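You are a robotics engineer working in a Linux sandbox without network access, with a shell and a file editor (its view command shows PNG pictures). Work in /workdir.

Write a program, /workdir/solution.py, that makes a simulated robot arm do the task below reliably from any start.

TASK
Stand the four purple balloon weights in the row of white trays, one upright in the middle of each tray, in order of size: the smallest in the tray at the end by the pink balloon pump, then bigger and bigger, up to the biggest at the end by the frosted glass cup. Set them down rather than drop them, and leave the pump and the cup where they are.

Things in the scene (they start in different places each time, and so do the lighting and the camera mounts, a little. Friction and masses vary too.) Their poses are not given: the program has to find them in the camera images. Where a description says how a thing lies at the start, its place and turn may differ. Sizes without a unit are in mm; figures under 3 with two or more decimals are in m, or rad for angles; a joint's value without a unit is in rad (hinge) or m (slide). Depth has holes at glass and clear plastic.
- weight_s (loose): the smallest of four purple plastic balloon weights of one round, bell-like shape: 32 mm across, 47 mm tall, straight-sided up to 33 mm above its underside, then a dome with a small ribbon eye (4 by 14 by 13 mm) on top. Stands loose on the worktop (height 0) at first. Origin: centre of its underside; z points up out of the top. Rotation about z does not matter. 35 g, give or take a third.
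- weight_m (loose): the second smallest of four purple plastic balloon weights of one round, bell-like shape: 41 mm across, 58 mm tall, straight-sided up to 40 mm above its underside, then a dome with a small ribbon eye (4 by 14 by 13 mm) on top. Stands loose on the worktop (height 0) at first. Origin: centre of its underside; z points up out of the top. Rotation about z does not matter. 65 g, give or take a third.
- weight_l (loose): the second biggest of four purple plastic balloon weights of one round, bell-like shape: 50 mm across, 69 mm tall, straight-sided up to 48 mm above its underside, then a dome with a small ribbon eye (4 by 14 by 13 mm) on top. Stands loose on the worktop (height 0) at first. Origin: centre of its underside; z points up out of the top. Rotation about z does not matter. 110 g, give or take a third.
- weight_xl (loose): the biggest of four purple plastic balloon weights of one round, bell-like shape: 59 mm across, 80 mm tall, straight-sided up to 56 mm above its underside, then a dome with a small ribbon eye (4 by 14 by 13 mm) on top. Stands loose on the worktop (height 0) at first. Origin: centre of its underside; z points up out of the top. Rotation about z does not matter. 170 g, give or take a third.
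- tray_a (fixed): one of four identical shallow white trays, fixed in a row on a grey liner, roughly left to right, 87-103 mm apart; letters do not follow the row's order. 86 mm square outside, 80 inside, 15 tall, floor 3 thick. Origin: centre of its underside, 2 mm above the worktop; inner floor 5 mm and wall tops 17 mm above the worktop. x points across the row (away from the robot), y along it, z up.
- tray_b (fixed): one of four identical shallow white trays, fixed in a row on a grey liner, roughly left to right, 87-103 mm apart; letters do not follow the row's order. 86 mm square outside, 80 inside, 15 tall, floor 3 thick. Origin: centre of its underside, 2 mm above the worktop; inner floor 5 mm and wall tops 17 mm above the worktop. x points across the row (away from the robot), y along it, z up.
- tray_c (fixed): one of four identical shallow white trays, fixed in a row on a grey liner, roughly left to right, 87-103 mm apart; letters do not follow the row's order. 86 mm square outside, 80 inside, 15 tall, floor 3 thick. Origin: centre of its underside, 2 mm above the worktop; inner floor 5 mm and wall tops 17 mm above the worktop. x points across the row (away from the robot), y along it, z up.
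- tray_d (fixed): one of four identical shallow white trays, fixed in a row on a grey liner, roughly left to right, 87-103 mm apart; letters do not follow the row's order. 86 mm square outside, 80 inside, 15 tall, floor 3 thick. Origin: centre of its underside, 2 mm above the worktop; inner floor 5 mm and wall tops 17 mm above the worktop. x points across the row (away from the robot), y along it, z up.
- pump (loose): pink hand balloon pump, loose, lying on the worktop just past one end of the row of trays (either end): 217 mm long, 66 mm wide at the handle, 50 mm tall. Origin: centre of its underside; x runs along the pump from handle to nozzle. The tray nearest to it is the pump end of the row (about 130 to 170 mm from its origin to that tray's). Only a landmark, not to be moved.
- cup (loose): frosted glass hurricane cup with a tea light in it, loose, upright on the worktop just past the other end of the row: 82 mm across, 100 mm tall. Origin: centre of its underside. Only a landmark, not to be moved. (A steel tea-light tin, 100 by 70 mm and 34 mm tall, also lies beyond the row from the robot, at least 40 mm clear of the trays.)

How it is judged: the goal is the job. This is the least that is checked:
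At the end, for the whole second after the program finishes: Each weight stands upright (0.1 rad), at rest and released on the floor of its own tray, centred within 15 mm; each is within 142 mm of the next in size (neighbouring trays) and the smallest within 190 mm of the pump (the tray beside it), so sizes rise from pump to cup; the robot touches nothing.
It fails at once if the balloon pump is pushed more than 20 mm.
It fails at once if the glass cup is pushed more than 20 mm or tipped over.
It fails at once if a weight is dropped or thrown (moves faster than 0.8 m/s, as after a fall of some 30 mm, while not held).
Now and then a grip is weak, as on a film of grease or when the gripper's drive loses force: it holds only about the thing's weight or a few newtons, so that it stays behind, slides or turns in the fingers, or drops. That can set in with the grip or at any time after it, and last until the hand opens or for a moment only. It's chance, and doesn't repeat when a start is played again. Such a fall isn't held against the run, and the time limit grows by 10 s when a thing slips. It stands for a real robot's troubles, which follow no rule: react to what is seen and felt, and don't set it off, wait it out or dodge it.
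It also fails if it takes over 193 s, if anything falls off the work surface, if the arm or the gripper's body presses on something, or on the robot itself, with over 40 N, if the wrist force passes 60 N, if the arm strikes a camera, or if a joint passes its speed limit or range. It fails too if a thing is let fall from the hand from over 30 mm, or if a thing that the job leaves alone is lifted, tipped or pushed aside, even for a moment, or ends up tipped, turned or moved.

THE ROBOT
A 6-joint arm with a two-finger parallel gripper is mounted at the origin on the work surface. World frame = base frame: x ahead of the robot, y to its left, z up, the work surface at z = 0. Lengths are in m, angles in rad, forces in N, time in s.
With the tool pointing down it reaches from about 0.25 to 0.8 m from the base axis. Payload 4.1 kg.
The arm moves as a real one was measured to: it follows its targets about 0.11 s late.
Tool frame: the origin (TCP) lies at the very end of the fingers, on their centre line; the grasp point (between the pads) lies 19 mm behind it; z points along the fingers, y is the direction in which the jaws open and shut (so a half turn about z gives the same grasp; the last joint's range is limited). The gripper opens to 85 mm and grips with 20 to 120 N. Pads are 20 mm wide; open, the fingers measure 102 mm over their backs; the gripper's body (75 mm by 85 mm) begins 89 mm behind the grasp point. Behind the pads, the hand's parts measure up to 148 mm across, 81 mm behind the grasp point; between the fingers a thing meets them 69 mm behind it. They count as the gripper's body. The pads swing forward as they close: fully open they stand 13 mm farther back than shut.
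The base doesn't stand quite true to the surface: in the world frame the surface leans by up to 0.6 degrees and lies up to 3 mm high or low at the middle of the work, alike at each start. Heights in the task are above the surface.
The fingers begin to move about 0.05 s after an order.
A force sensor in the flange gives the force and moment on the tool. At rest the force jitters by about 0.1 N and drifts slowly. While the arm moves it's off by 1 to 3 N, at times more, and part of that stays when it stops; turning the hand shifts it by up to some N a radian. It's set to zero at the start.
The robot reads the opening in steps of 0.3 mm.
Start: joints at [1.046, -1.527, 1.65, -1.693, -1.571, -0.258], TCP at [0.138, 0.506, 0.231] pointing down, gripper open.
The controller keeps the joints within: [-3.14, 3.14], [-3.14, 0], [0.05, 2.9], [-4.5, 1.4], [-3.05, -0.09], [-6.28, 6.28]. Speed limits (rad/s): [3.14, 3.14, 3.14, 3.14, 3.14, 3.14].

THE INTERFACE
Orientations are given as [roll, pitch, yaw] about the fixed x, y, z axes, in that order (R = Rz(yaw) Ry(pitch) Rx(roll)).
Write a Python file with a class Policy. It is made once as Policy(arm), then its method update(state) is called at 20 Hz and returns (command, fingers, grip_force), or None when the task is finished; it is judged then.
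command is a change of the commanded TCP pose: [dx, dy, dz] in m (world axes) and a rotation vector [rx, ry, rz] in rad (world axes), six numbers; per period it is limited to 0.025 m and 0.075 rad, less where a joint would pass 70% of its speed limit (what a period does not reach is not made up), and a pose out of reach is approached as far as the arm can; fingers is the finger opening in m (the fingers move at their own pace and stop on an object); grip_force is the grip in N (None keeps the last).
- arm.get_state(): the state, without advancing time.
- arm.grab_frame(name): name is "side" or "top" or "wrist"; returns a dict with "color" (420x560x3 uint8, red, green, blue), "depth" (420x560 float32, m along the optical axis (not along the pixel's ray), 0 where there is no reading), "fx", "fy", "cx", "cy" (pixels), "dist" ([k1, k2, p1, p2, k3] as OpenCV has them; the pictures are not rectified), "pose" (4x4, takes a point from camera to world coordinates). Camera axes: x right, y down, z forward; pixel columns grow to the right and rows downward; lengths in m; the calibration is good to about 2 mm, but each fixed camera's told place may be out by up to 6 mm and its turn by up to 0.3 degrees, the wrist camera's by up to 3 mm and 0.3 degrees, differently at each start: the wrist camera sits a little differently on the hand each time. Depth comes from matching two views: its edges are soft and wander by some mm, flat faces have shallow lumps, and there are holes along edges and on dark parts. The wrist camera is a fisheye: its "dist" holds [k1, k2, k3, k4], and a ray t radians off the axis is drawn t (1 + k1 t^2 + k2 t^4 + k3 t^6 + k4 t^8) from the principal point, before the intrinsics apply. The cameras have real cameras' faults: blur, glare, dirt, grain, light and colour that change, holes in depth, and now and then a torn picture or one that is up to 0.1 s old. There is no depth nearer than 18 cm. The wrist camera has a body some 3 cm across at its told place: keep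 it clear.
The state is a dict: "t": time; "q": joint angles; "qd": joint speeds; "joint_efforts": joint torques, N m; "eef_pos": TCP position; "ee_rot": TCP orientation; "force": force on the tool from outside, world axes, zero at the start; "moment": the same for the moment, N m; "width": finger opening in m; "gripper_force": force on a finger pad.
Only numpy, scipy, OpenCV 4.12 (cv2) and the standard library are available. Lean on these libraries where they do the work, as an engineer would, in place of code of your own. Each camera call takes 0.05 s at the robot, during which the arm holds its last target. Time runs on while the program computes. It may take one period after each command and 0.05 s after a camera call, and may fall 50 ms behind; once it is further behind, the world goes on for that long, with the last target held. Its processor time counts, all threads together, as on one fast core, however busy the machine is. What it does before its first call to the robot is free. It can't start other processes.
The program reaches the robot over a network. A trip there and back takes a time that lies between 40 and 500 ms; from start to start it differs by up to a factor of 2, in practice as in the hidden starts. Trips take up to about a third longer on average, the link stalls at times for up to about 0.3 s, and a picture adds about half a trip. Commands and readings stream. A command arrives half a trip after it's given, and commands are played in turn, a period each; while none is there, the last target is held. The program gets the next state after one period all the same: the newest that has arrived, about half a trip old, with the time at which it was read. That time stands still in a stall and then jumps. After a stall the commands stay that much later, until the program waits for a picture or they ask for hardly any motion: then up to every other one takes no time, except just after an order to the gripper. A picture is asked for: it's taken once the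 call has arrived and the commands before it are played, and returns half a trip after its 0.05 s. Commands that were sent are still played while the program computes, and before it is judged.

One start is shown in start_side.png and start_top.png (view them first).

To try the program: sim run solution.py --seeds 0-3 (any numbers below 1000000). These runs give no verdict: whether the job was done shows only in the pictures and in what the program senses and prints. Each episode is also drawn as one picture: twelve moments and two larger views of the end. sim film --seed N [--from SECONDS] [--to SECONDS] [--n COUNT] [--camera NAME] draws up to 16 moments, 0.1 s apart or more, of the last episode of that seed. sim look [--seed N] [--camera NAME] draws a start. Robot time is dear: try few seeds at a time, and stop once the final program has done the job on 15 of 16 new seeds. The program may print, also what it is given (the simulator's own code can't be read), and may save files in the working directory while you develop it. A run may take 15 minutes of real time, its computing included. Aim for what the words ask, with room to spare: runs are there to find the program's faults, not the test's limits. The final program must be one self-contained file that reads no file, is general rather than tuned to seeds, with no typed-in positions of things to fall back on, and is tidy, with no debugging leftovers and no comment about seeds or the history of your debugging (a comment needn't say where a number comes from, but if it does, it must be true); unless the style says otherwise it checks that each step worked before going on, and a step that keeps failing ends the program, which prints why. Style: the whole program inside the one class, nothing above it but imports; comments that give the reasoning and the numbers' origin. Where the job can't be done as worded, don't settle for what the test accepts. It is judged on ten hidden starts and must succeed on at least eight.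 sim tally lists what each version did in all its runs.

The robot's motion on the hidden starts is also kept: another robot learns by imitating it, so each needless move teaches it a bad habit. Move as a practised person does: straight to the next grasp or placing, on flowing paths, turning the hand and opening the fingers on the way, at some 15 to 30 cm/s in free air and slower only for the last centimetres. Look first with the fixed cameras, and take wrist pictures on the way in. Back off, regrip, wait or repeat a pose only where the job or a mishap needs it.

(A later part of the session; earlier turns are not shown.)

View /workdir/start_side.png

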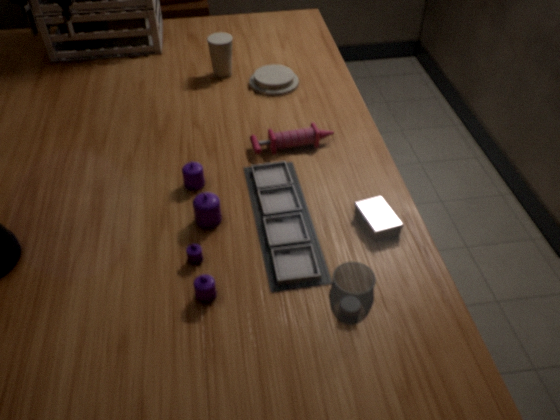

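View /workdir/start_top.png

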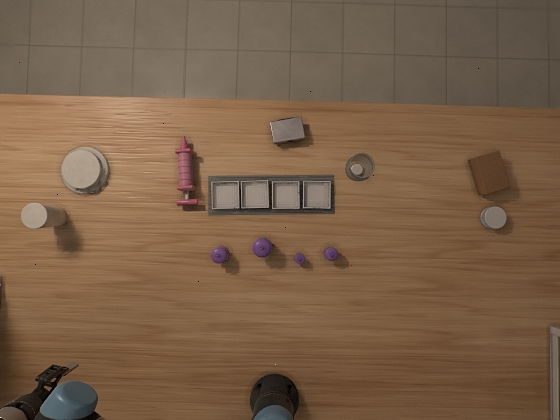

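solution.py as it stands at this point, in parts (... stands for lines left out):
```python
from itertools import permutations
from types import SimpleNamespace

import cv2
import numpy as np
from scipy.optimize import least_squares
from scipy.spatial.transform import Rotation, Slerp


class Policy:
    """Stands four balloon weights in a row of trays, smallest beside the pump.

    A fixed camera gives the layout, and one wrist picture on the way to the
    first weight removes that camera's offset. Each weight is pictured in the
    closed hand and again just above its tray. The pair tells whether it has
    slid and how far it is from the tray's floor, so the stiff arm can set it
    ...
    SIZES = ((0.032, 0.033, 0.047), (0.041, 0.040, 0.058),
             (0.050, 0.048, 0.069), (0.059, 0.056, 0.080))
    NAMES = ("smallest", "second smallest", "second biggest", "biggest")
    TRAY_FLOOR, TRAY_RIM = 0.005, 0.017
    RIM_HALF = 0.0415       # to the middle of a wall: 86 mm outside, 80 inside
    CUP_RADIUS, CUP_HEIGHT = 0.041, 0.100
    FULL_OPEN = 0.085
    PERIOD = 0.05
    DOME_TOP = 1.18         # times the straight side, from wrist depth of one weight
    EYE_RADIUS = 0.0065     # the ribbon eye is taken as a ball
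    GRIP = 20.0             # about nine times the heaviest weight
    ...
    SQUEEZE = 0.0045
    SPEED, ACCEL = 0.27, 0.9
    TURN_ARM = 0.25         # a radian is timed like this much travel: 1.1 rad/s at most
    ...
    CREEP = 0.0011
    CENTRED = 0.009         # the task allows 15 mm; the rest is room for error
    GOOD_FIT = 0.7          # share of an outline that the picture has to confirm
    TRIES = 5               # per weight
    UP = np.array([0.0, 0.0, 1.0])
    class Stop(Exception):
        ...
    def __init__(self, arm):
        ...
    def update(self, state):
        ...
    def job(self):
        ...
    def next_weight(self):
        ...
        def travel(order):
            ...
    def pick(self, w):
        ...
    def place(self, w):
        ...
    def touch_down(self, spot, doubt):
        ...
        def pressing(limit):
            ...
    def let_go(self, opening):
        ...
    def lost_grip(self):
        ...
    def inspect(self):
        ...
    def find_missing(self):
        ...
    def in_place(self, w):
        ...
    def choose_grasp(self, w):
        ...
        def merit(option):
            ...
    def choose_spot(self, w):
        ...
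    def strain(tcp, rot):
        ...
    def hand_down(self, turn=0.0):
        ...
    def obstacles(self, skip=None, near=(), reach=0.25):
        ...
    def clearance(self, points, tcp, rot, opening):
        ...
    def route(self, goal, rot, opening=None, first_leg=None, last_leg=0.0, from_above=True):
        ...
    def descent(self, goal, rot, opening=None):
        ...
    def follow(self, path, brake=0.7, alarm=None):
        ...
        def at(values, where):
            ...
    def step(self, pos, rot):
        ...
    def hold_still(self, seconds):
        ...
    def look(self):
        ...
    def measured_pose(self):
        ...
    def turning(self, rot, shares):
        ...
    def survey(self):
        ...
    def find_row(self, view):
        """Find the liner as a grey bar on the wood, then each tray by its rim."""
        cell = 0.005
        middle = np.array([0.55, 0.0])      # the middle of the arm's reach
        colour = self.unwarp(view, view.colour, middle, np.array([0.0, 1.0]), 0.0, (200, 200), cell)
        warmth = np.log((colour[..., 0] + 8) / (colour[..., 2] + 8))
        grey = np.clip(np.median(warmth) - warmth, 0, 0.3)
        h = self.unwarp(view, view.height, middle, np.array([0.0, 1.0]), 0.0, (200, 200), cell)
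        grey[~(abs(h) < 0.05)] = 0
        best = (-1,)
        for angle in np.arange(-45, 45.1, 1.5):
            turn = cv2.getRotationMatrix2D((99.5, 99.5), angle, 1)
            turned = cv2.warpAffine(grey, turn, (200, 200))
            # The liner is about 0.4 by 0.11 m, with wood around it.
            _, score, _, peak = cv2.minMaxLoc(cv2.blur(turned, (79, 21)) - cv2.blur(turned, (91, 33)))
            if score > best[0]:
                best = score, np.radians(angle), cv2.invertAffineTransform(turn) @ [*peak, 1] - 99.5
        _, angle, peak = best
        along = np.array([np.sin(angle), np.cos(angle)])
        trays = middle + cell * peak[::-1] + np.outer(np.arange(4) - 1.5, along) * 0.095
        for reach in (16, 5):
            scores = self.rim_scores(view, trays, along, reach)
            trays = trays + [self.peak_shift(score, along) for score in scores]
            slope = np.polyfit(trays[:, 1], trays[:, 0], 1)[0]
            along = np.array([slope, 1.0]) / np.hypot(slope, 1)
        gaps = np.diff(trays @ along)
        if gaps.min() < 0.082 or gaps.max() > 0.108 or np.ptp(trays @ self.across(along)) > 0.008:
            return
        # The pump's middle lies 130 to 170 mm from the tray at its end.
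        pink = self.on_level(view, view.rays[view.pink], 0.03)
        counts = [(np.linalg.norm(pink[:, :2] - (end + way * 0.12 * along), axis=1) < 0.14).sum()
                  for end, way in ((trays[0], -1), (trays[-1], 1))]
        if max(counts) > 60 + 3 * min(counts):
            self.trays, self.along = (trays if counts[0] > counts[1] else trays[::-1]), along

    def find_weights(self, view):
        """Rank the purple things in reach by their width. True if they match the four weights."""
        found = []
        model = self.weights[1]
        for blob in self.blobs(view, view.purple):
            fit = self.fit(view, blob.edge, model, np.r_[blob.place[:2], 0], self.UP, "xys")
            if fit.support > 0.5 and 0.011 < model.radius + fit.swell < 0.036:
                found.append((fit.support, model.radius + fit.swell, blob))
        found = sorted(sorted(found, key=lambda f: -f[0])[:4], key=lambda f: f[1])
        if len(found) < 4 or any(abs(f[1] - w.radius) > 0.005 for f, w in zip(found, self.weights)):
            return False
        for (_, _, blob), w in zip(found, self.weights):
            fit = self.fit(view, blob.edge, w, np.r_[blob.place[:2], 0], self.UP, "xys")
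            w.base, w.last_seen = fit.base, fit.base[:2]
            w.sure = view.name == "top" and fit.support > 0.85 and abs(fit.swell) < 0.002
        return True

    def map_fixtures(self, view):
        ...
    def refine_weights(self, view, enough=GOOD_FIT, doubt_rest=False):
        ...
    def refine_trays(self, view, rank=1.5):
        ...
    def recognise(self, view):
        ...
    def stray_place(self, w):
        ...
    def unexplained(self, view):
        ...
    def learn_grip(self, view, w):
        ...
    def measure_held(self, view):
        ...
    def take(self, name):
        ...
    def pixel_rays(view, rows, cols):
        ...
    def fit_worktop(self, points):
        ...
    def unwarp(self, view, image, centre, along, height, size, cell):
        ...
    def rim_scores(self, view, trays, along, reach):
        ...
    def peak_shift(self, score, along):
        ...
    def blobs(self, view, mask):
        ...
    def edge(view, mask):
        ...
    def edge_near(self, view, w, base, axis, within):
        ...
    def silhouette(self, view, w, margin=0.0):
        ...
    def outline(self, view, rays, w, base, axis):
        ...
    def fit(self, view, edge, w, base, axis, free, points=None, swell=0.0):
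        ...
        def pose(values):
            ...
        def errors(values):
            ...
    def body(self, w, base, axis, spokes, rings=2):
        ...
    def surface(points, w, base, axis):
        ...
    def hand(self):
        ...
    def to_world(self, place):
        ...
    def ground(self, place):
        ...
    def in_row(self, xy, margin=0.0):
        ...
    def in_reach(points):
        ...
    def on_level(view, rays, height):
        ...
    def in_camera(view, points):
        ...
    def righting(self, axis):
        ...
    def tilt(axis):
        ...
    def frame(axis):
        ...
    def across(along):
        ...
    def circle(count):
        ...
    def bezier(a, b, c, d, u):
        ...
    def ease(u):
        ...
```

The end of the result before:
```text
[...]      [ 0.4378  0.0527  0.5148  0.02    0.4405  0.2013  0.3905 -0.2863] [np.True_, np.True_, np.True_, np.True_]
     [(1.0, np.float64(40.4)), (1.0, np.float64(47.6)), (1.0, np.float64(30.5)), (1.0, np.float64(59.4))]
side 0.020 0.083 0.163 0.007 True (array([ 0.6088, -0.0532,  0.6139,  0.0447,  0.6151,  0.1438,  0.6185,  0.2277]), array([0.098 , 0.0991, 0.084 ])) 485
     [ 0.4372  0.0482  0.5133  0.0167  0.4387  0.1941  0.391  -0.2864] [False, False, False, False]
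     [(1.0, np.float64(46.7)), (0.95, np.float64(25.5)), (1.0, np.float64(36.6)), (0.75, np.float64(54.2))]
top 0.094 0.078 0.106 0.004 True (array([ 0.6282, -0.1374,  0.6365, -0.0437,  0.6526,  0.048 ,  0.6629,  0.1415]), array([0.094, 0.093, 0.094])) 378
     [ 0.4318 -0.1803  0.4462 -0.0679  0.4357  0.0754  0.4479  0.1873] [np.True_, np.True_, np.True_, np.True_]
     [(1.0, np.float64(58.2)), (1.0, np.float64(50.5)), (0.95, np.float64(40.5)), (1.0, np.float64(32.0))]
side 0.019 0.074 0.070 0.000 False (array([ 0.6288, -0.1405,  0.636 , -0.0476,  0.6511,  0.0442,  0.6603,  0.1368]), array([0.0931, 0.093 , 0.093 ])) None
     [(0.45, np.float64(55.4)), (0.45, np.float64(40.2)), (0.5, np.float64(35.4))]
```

```bash
cd /workdir; sed -i 's/if fit.support > 0.5 and 0.011/if fit.support > 0.35 and 0.010/; s/fit.support > 0.85 and abs(fit.swell) < 0.002$/fit.support > 0.85 and abs(fit.swell) < 0.0025/; s/gaps.min() < 0.082 or gaps.max() > 0.108/gaps.min() < 0.0835 or gaps.max() > 0.1065/' solution.py
cat > dev/wrap.txt <<'E'


import pickle, time, traceback
class Policy(Base):
    def __init__(s, arm):
        super().__init__(arm); s.log=[]; s.frames=[]; s.file='/workdir/dev/r_%d.pkl'%int(time.time()*1000)
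        np.set_printoptions(precision=4,suppress=True,linewidth=200)
        class A:
            def get_state(_): return arm.get_state()
            def grab_frame(_,n):
                f=arm.grab_frame(n); s.frames.append((n,f,arm.get_state())); return f
        s.arm=A(); print(s.file); s.prevF=0
    def say(s,*a): print('%6.2f'%s.state['t'],*a)
    def update(s, st):
        try: r=super().update(st)
        except Exception: print(traceback.format_exc()); r=None
        s.log.append((st,None if s.pos is None else s.pos.copy(),s.opening))
        if s.held and st['gripper_force']<12 and s.prevF>=12: s.say('  grip force fell',st['gripper_force'],st['width'],st['eef_pos'])
        s.prevF=st['gripper_force']
        if r is None: pickle.dump((s.log,s.frames),open(s.file,'wb'))
        return r
    def refine_weights(s,view,**k):
        b=[None if w.base is None else w.base.copy() for w in s.weights]; r=super().refine_weights(view,**k)
        if VERB: s.say('   weights',{i:((s.weights[i].base-b[i])[:2]*1000).round(1).tolist() for i in r})
        return r
    def refine_trays(s,view,*a):
        b=s.trays.copy(); super().refine_trays(view,*a)
        if VERB: s.say('   trays',((s.trays-b)[0]*1000).round(1))
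    def learn_grip(s,view,w):
        r=super().learn_grip(view,w); s.say('grip',w.rank,r,'w %.1f'%(s.state['width']*1000),s.held and ((s.held.base*1000).round(1),round(s.held.swell*1000,2),s.held.support)); return r
    def measure_held(s,view):
        s.fits=[]; h=s.held; z=(view.pose@h.from_camera@np.r_[h.base,1])[2]; r=super().measure_held(view)
        s.say('  held',r,[(round((f.base[2]-z)*1000,2),f.support) for f in s.fits],'cam lag %.1f'%(1000*np.linalg.norm((view.pose@h.from_camera)[:3,3]-s.hand()))); return r
    fits=[]
    def fit(s,*a,**k):
        f=super().fit(*a,**k); s.fits.append(f); return f
    def touch_down(s,spot,doubt):
        t=s.state['t'];n=len(s.log); r=yield from super().touch_down(spot,doubt)
        z=s.state['eef_pos']; e=z[2]-s.ground(z)+(s.rot@s.held.base)[2]-spot[2]
        s.say('  touch',r,'err %.2f mm'%(e*1000),'took %.2f'%(s.state['t']-t),'F %.1f'%s.state['force'][2]); return r
    def recognise(s,view):
        m=[w for w in s.weights if w.base is None]; super().recognise(view)
        s.say('recognise',[(w.rank,w.base,w.axis,w.placed) for w in m])
    def inspect(s):
        r=yield from super().inspect()
        s.say('inspect',r,[None if w.base is None else ((w.base[:2]-s.trays[w.rank])*1000).round(1).tolist() for w in s.weights]); return r
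E
cat > dev/mk.sh <<'E'
#!/bin/bash
cd /workdir; (sed 's/^class Policy:/class Base:/' solution.py; echo "VERB=${1:-0}"; cat dev/wrap.txt ${2:+dev/$2}) > dev/logged.py
E
chmod +x dev/mk.sh; dev/mk.sh 1; sim run dev/logged.py --seeds 0-1
```

```text
seed 0: stopped at 25.38 s: the force at the wrist passed 60 N (25.38 s, 1.06 s of it while the program computed)
  peaks (forces smoothed over 0.04 s; joint_speed as a share of its limit): {'wrist_N': 60.7, 'joint_speed': 0.2}
  printed:
    /workdir/dev/r_1799219628805.pkl
      3.81    weights {2: [-2.8, -6.3]}
      5.62    weights {}
      5.62 grip 2 True w 48.6 (array([ 0.1,  2.6, 22.8]), np.float64(-0.54), 0.9)
    The second biggest weight has moved 6 mm in the fingers.
      7.85   held 0.004 [(np.float64(4.1), 0.45), (np.float64(5.7), 0.8)] cam lag 0.5
      7.85    weights {0: [3.3, 1.3]}
      7.85    trays [-1.2  2.6]
      9.07   touch True err 6.83 mm took 1.22 F 15.6
    The hand met something on its way to the smallest weight.
     11.32    weights {2: [-0.9, -3.6], 3: [-0.1, 2.2]}
     11.32 recognise [(0, array([ 0.5307,  0.0177, -0.0035]), array([0., 0., 1.]), np.False_), (1, array([ 0.5005,  0.1289, -0.0012]), array([0., 0., 1.]), np.False_)]
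     13.83    weights {}
     13.83 grip 0 True w 30.3 (array([-3.3,  2.6, 16.8]), np.float64(1.84), 0.7)
    The smallest weight has moved 3 mm in the fingers.
     16.09   held 0.003 [(np.float64(2.93), 0.65)] cam lag 0.2
     16.09    weights {3: [1.4, -0.8]}
     16.09    trays [ 0.9 -0.4]
     18.88   touch True err -0.75 mm took 2.79 F 4.5
     21.48    weights {2: [0.4, 0.8]}
     21.48 grip 3 True w 57.8 (array([-2.1,  2. , 30.8]), np.float64(1.43), 0.75)
    The biggest weight has moved 18 mm in the fingers.
     23.96   held 0.004 [(np.float64(28.99), 0.5), (np.float64(18.18), 0.55)] cam lag 0.4
     23.96    weights {2: [0.1, -1.9]}
     23.96    trays [-0.6  1.3]
     25.17   touch True err 13.36 mm took 1.21 F 54.4
seed 1: ran (30.15 s, 0.96 s of it while the program computed)
  peaks (forces smoothed over 0.04 s; joint_speed as a share of its limit): {'wrist_N': 10.35, 'joint_speed': 0.24}
  printed:
    /workdir/dev/r_1799219628896.pkl
      3.19    weights {3: [3.7, -11.7]}
      5.17    weights {}
      5.17 grip 3 True w 57.1 (array([ 0.4, -0.6, 30.3]), np.float64(-0.67), 0.9)
      8.21   held 0.0 [(np.float64(-0.04), 0.95)] cam lag 0.2
      8.21    weights {1: [-1.7, 0.8], 2: [-1.7, 1.5]}
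      8.21    trays [-0.  1.]
      9.35   touch True err 0.08 mm took 1.14 F 7.2
     12.06    weights {}
     12.06 grip 1 True w 39.6 (array([ 0.2, -0.8, 17.2]), np.float64(-0.47), 0.85)
     14.56   held 0.0 [(np.float64(-0.04), 0.9)] cam lag 0.1
     14.56    weights {}
     14.56    trays [0. 0.]
     15.60   touch True err 0.05 mm took 1.04 F 5.1
     18.13    weights {}
     18.13 grip 0 True w 30.1 (array([ 2.1, -0.4, 16.1]), np.float64(-0.51), 0.95)
     19.98   held 0.0 [(np.float64(-0.19), 0.9)] cam lag 0.1
     19.98    weights {}
     19.98    trays [1. 0.]
     20.88   touch True err 0.09 mm took 0.89 F 4.9
     23.77    weights {1: [0.9, 0.7]}
     23.77 grip 2 True w 48.3 (array([-0.3, -0.5, 23.9]), np.float64(-0.58), 0.95)
     25.67   held 0.0 [(np.float64(0.47), 0.85)] cam lag 0.2
     25.67    weights {1: [-0.6, -0.2]}
     25.67    trays [-1. -0.]
     26.69   touch True err 0.02 mm took 1.03 F 7.3
     28.62    trays [-1. -1.]
     28.62    weights {0: [-0.9, 0.1], 1: [-0.8, -0.9], 2: [-0.6, -1.6], 3: [-0.9, -2.1]}
     28.62 inspect True [[1.1, 1.1], [0.5, 0.6], [0.4, -0.6], [0.1, -1.1]]
    Done: all four weights were seen standing in their trays.
seed 0 drawn, picture: /workdir/pics/film_11_0.png
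seed 1 drawn, picture: /workdir/pics/film_11_1.png
2 run
```

```bash
cd /workdir; cat > dev/show.py <<'E'
import sys,pickle,cv2,numpy as np
sys.path.insert(0,'/workdir')
from solution import Policy
log,fr=pickle.load(open(sys.argv[1],'rb'))
idx=[int(a) for a in sys.argv[2:]] or range(1,len(fr))
class Arm:
    def grab_frame(s,n):return s.f
    def get_state(s):return {}
A=Arm();P=Policy(A);ims=[]
for i in idx:
    n,A.f,st=fr[i];v=P.take(n);im=A.f['color'][...,::-1].copy()
    cv2.drawContours(im,cv2.findContours(v.purple.astype('u1'),0,1)[0],-1,(0,255,0),1)
    cv2.putText(im,'%d t=%.1f'%(i,st['t']),(5,20),0,.6,(255,255,255),2);ims.append(im)
while len(ims)%3:ims.append(ims[0]*0)
cv2.imwrite('dev/a.png',np.vstack([np.hstack(ims[i:i+3]) for i in range(0,len(ims),3)]))
E
python3 dev/show.py dev/r_1799219628805.pkl
```

View /workdir/dev/a.png

View /workdir/pics/film_11_1.png

```text
Traceback (most recent call last):
  File "/workdir/dev/show.py", line 4, in <module>
    log,fr=pickle.load(open(sys.argv[1],'rb'))
                       ~~~~^^^^^^^^^^^^^^^^^^
FileNotFoundError: [Errno 2] No such file or directory: 'dev/r_1799219628805.pkl'
```

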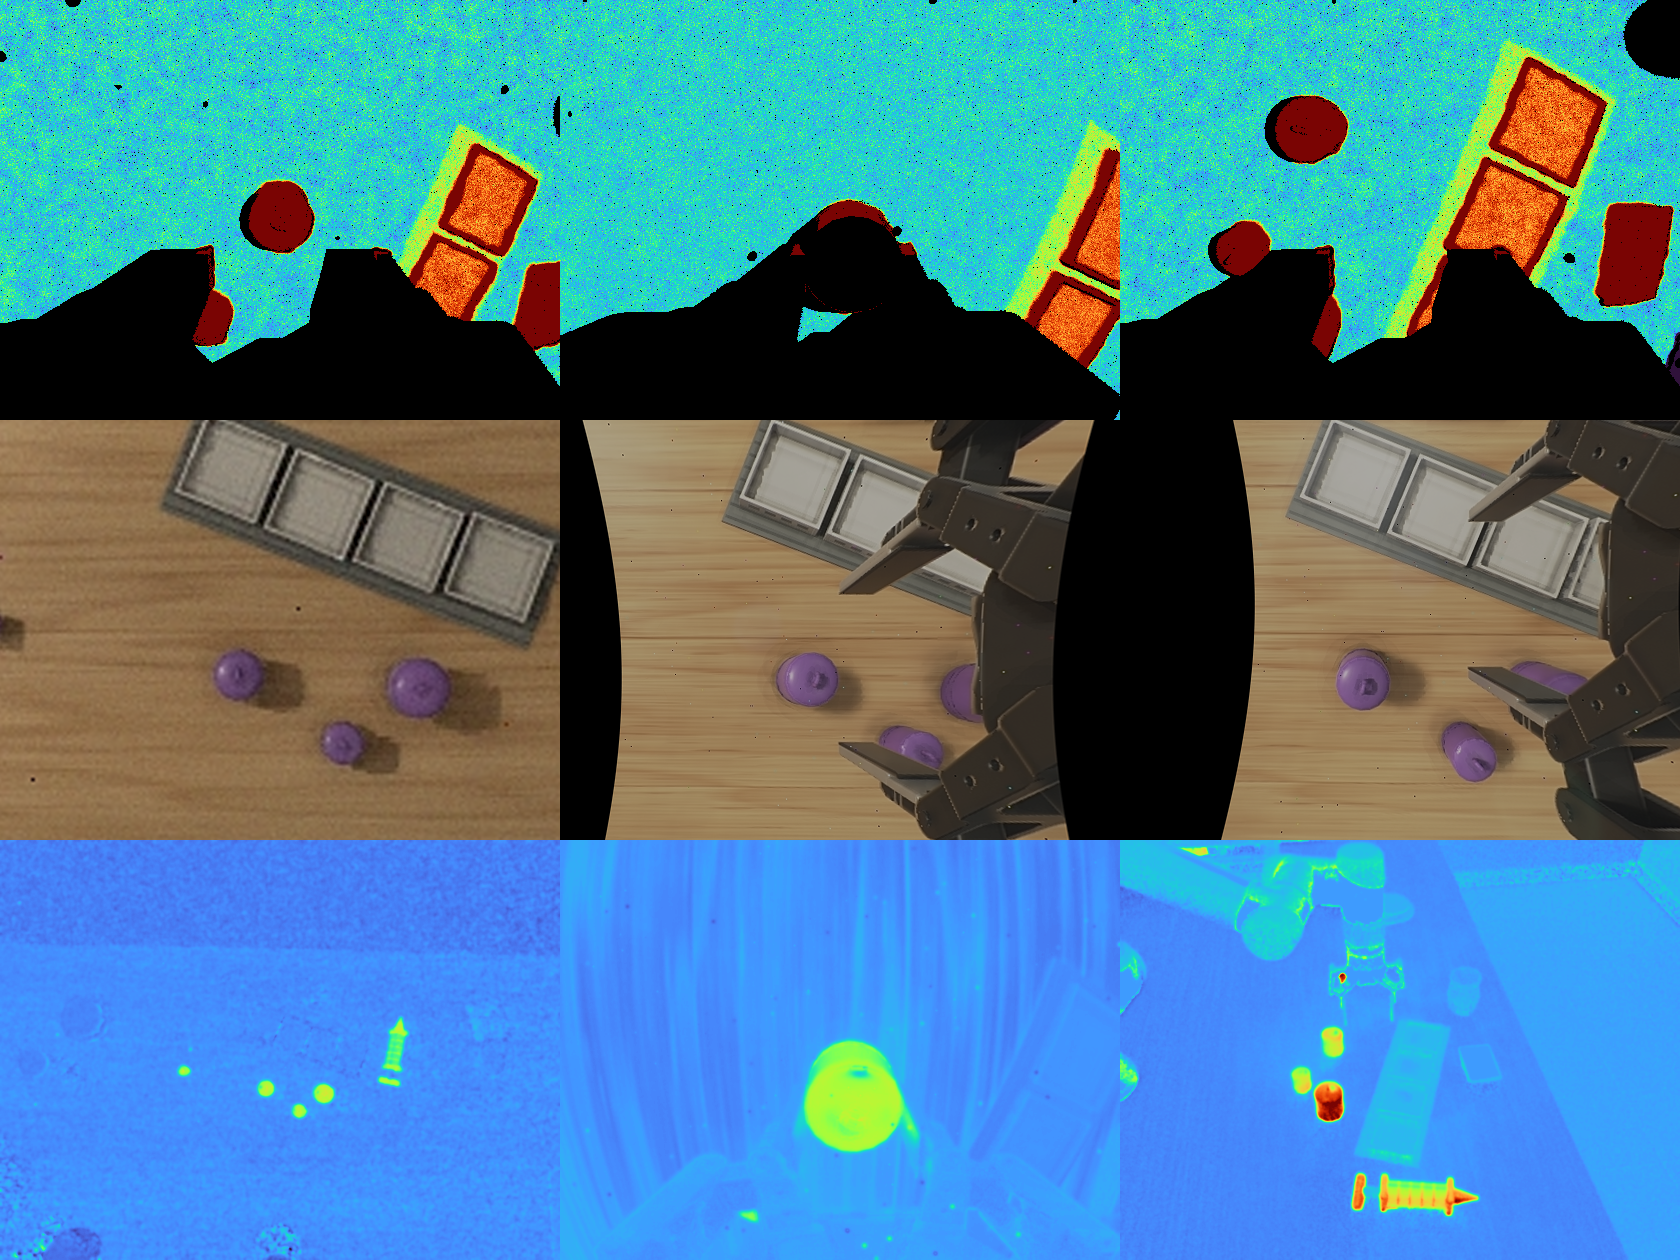

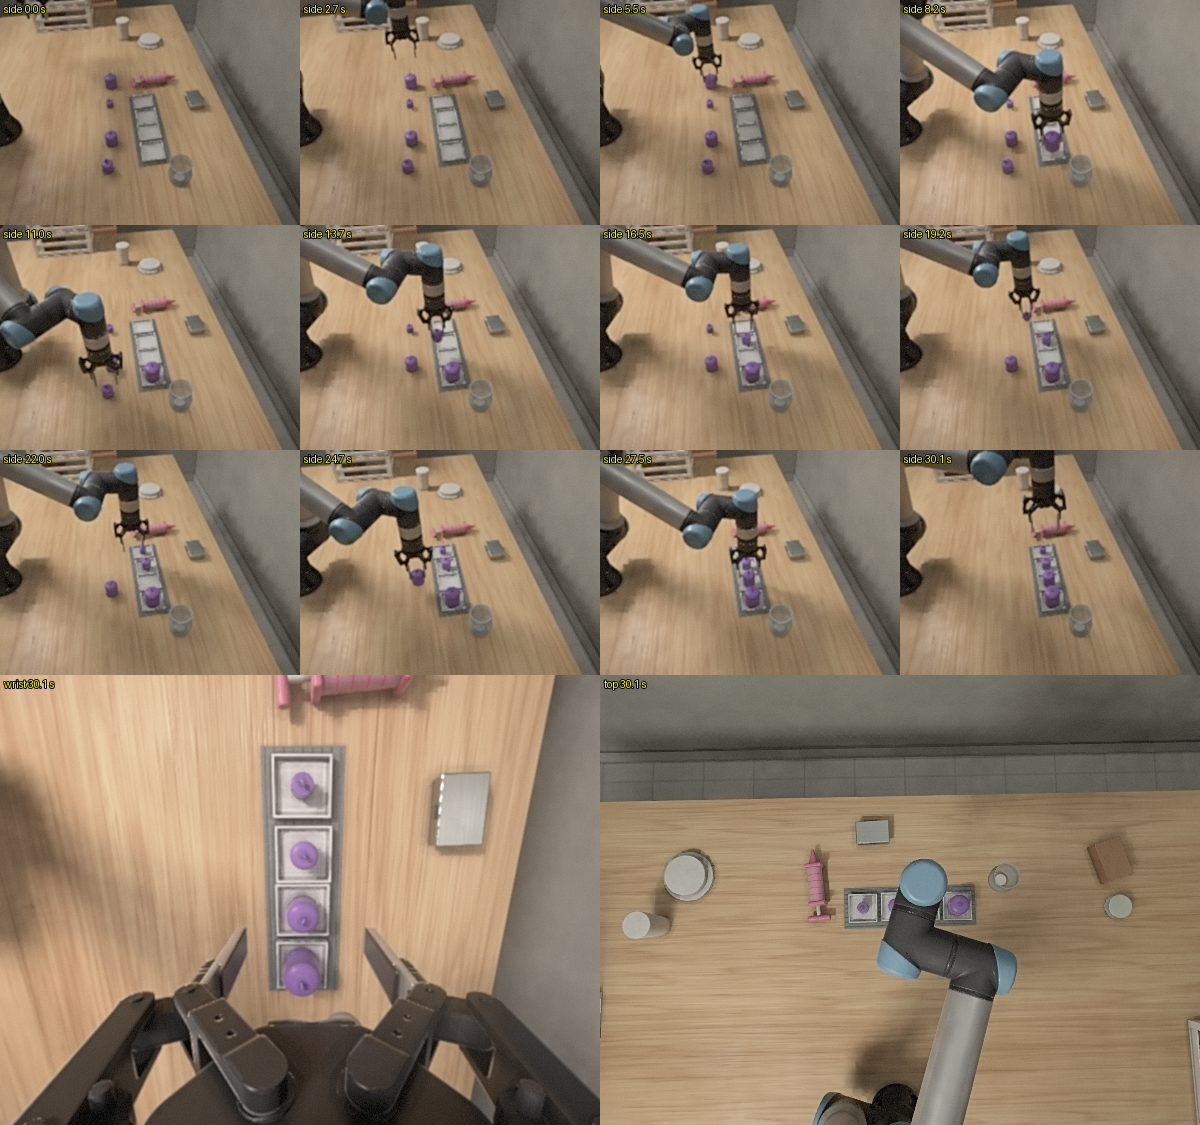

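```bash
cd /workdir; python3 - <<'E'
s=open('dev/wrap.txt').read()
s=s.replace("s.frames.append((n,f,arm.get_state())); return f","s.dump(('f',n,f,arm.get_state())); return f")
s=s.replace("        s.log.append((st,None if s.pos is None else s.pos.copy(),s.opening))\n","        s.dump(('s',st,None if s.pos is None else s.pos.copy(),s.opening))\n")
s=s.replace("        if r is None: pickle.dump((s.log,s.frames),open(s.file,'wb'))\n","")
s=s.replace("    def say(","    def dump(s,x):\n        with open(s.file,'ab') as f: pickle.dump(x,f)\n    def say(")
s=s.replace("int(time.time()*1000)","int(time.time()*1000%1e7)").replace("np.set_printoptions(","np.set_printoptions(legacy='1.25',")
open('dev/wrap.txt','w').write(s)
open('dev/ld.py','w').write('''import pickle
def load(p):
    log=[];fr=[]
    with open(p,'rb') as f:
        while 1:
            try:x=pickle.load(f)
            except Exception:break
            (fr if x[0]=='f' else log).append(x[1:])
    return log,fr
''')
s=open('dev/show.py').read().replace("pickle.load(open(sys.argv[1],'rb'))","__import__('ld').load(sys.argv[1])");open('dev/show.py','w').write(s)
E
mv dev/r_1799219628896.pkl dev/old_seed1.pkl; dev/mk.sh 1; sim run dev/logged.py --seeds 0; python3 dev/show.py $(ls -t dev/r_*|head -1)
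```

View /workdir/dev/a.png

```text
seed 0: stopped at 29.73 s: the force at the wrist passed 60 N (29.73 s, 1.05 s of it while the program computed)
  peaks (forces smoothed over 0.04 s; joint_speed as a share of its limit): {'wrist_N': 60.58, 'joint_speed': 0.25}
  printed:
    /workdir/dev/r_9701523.pkl
      3.74    weights {1: [-1.0, -6.8], 2: [-2.4, -6.1]}
      5.62    weights {}
      5.62 grip 2 True w 48.6 (array([-0.2,  2.5, 22.8]), -0.52, 0.85)
    The second biggest weight has moved 10 mm in the fingers.
      7.88   held 0.004 [(10.82, 0.55), (8.34, 0.8)] cam lag 0.2
      7.88    weights {}
      7.88    trays [-2.1  2.9]
      9.18   touch True err 11.55 mm took 1.30 F 9.3
    The hand met something on its way to the smallest weight.
     11.43    weights {2: [0.1, -1.6], 3: [-1.0, 2.5]}
     11.43 recognise [(0, array([ 0.5307,  0.0174, -0.0034]), array([0., 0., 1.]), False), (1, array([ 0.4991,  0.131 , -0.0007]), array([ 0.0726, -0.0951,  0.9928]), False)]
     14.60    weights {}
     14.60 grip 1 True w 39.6 (array([-2.9,  3.1,  8.5]), 1.91, 0.65)
    The second smallest weight has moved 13 mm in the fingers.
     17.31   held 0.003 [(-13.17, 0.65)] cam lag 1.0
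     17.31    weights {}
     17.31    trays [ 0.9 -0.4]
     22.59   touch False err -7.01 mm took 5.28 F 0.0
     23.23   held 0.003 [(0.06, 0.65)] cam lag 0.1
     23.23    weights {}
     23.23    trays [0.4 0.9]
     25.93    weights {0: [1.7, -1.2], 1: [-0.6, 2.3], 2: [0.3, 0.4]}
     25.93 grip 3 True w 57.8 (array([-2.1,  2.3, 31.2]), 1.24, 0.75)
    The biggest weight has moved 24 mm in the fingers.
     28.42   held 0.004 [(22.03, 0.45), (22.67, 0.65)] cam lag 0.2
     28.42    weights {}
     28.42    trays [-1.3 -0.6]
seed 0 drawn, picture: /workdir/pics/film_12_0.png
1 run
```

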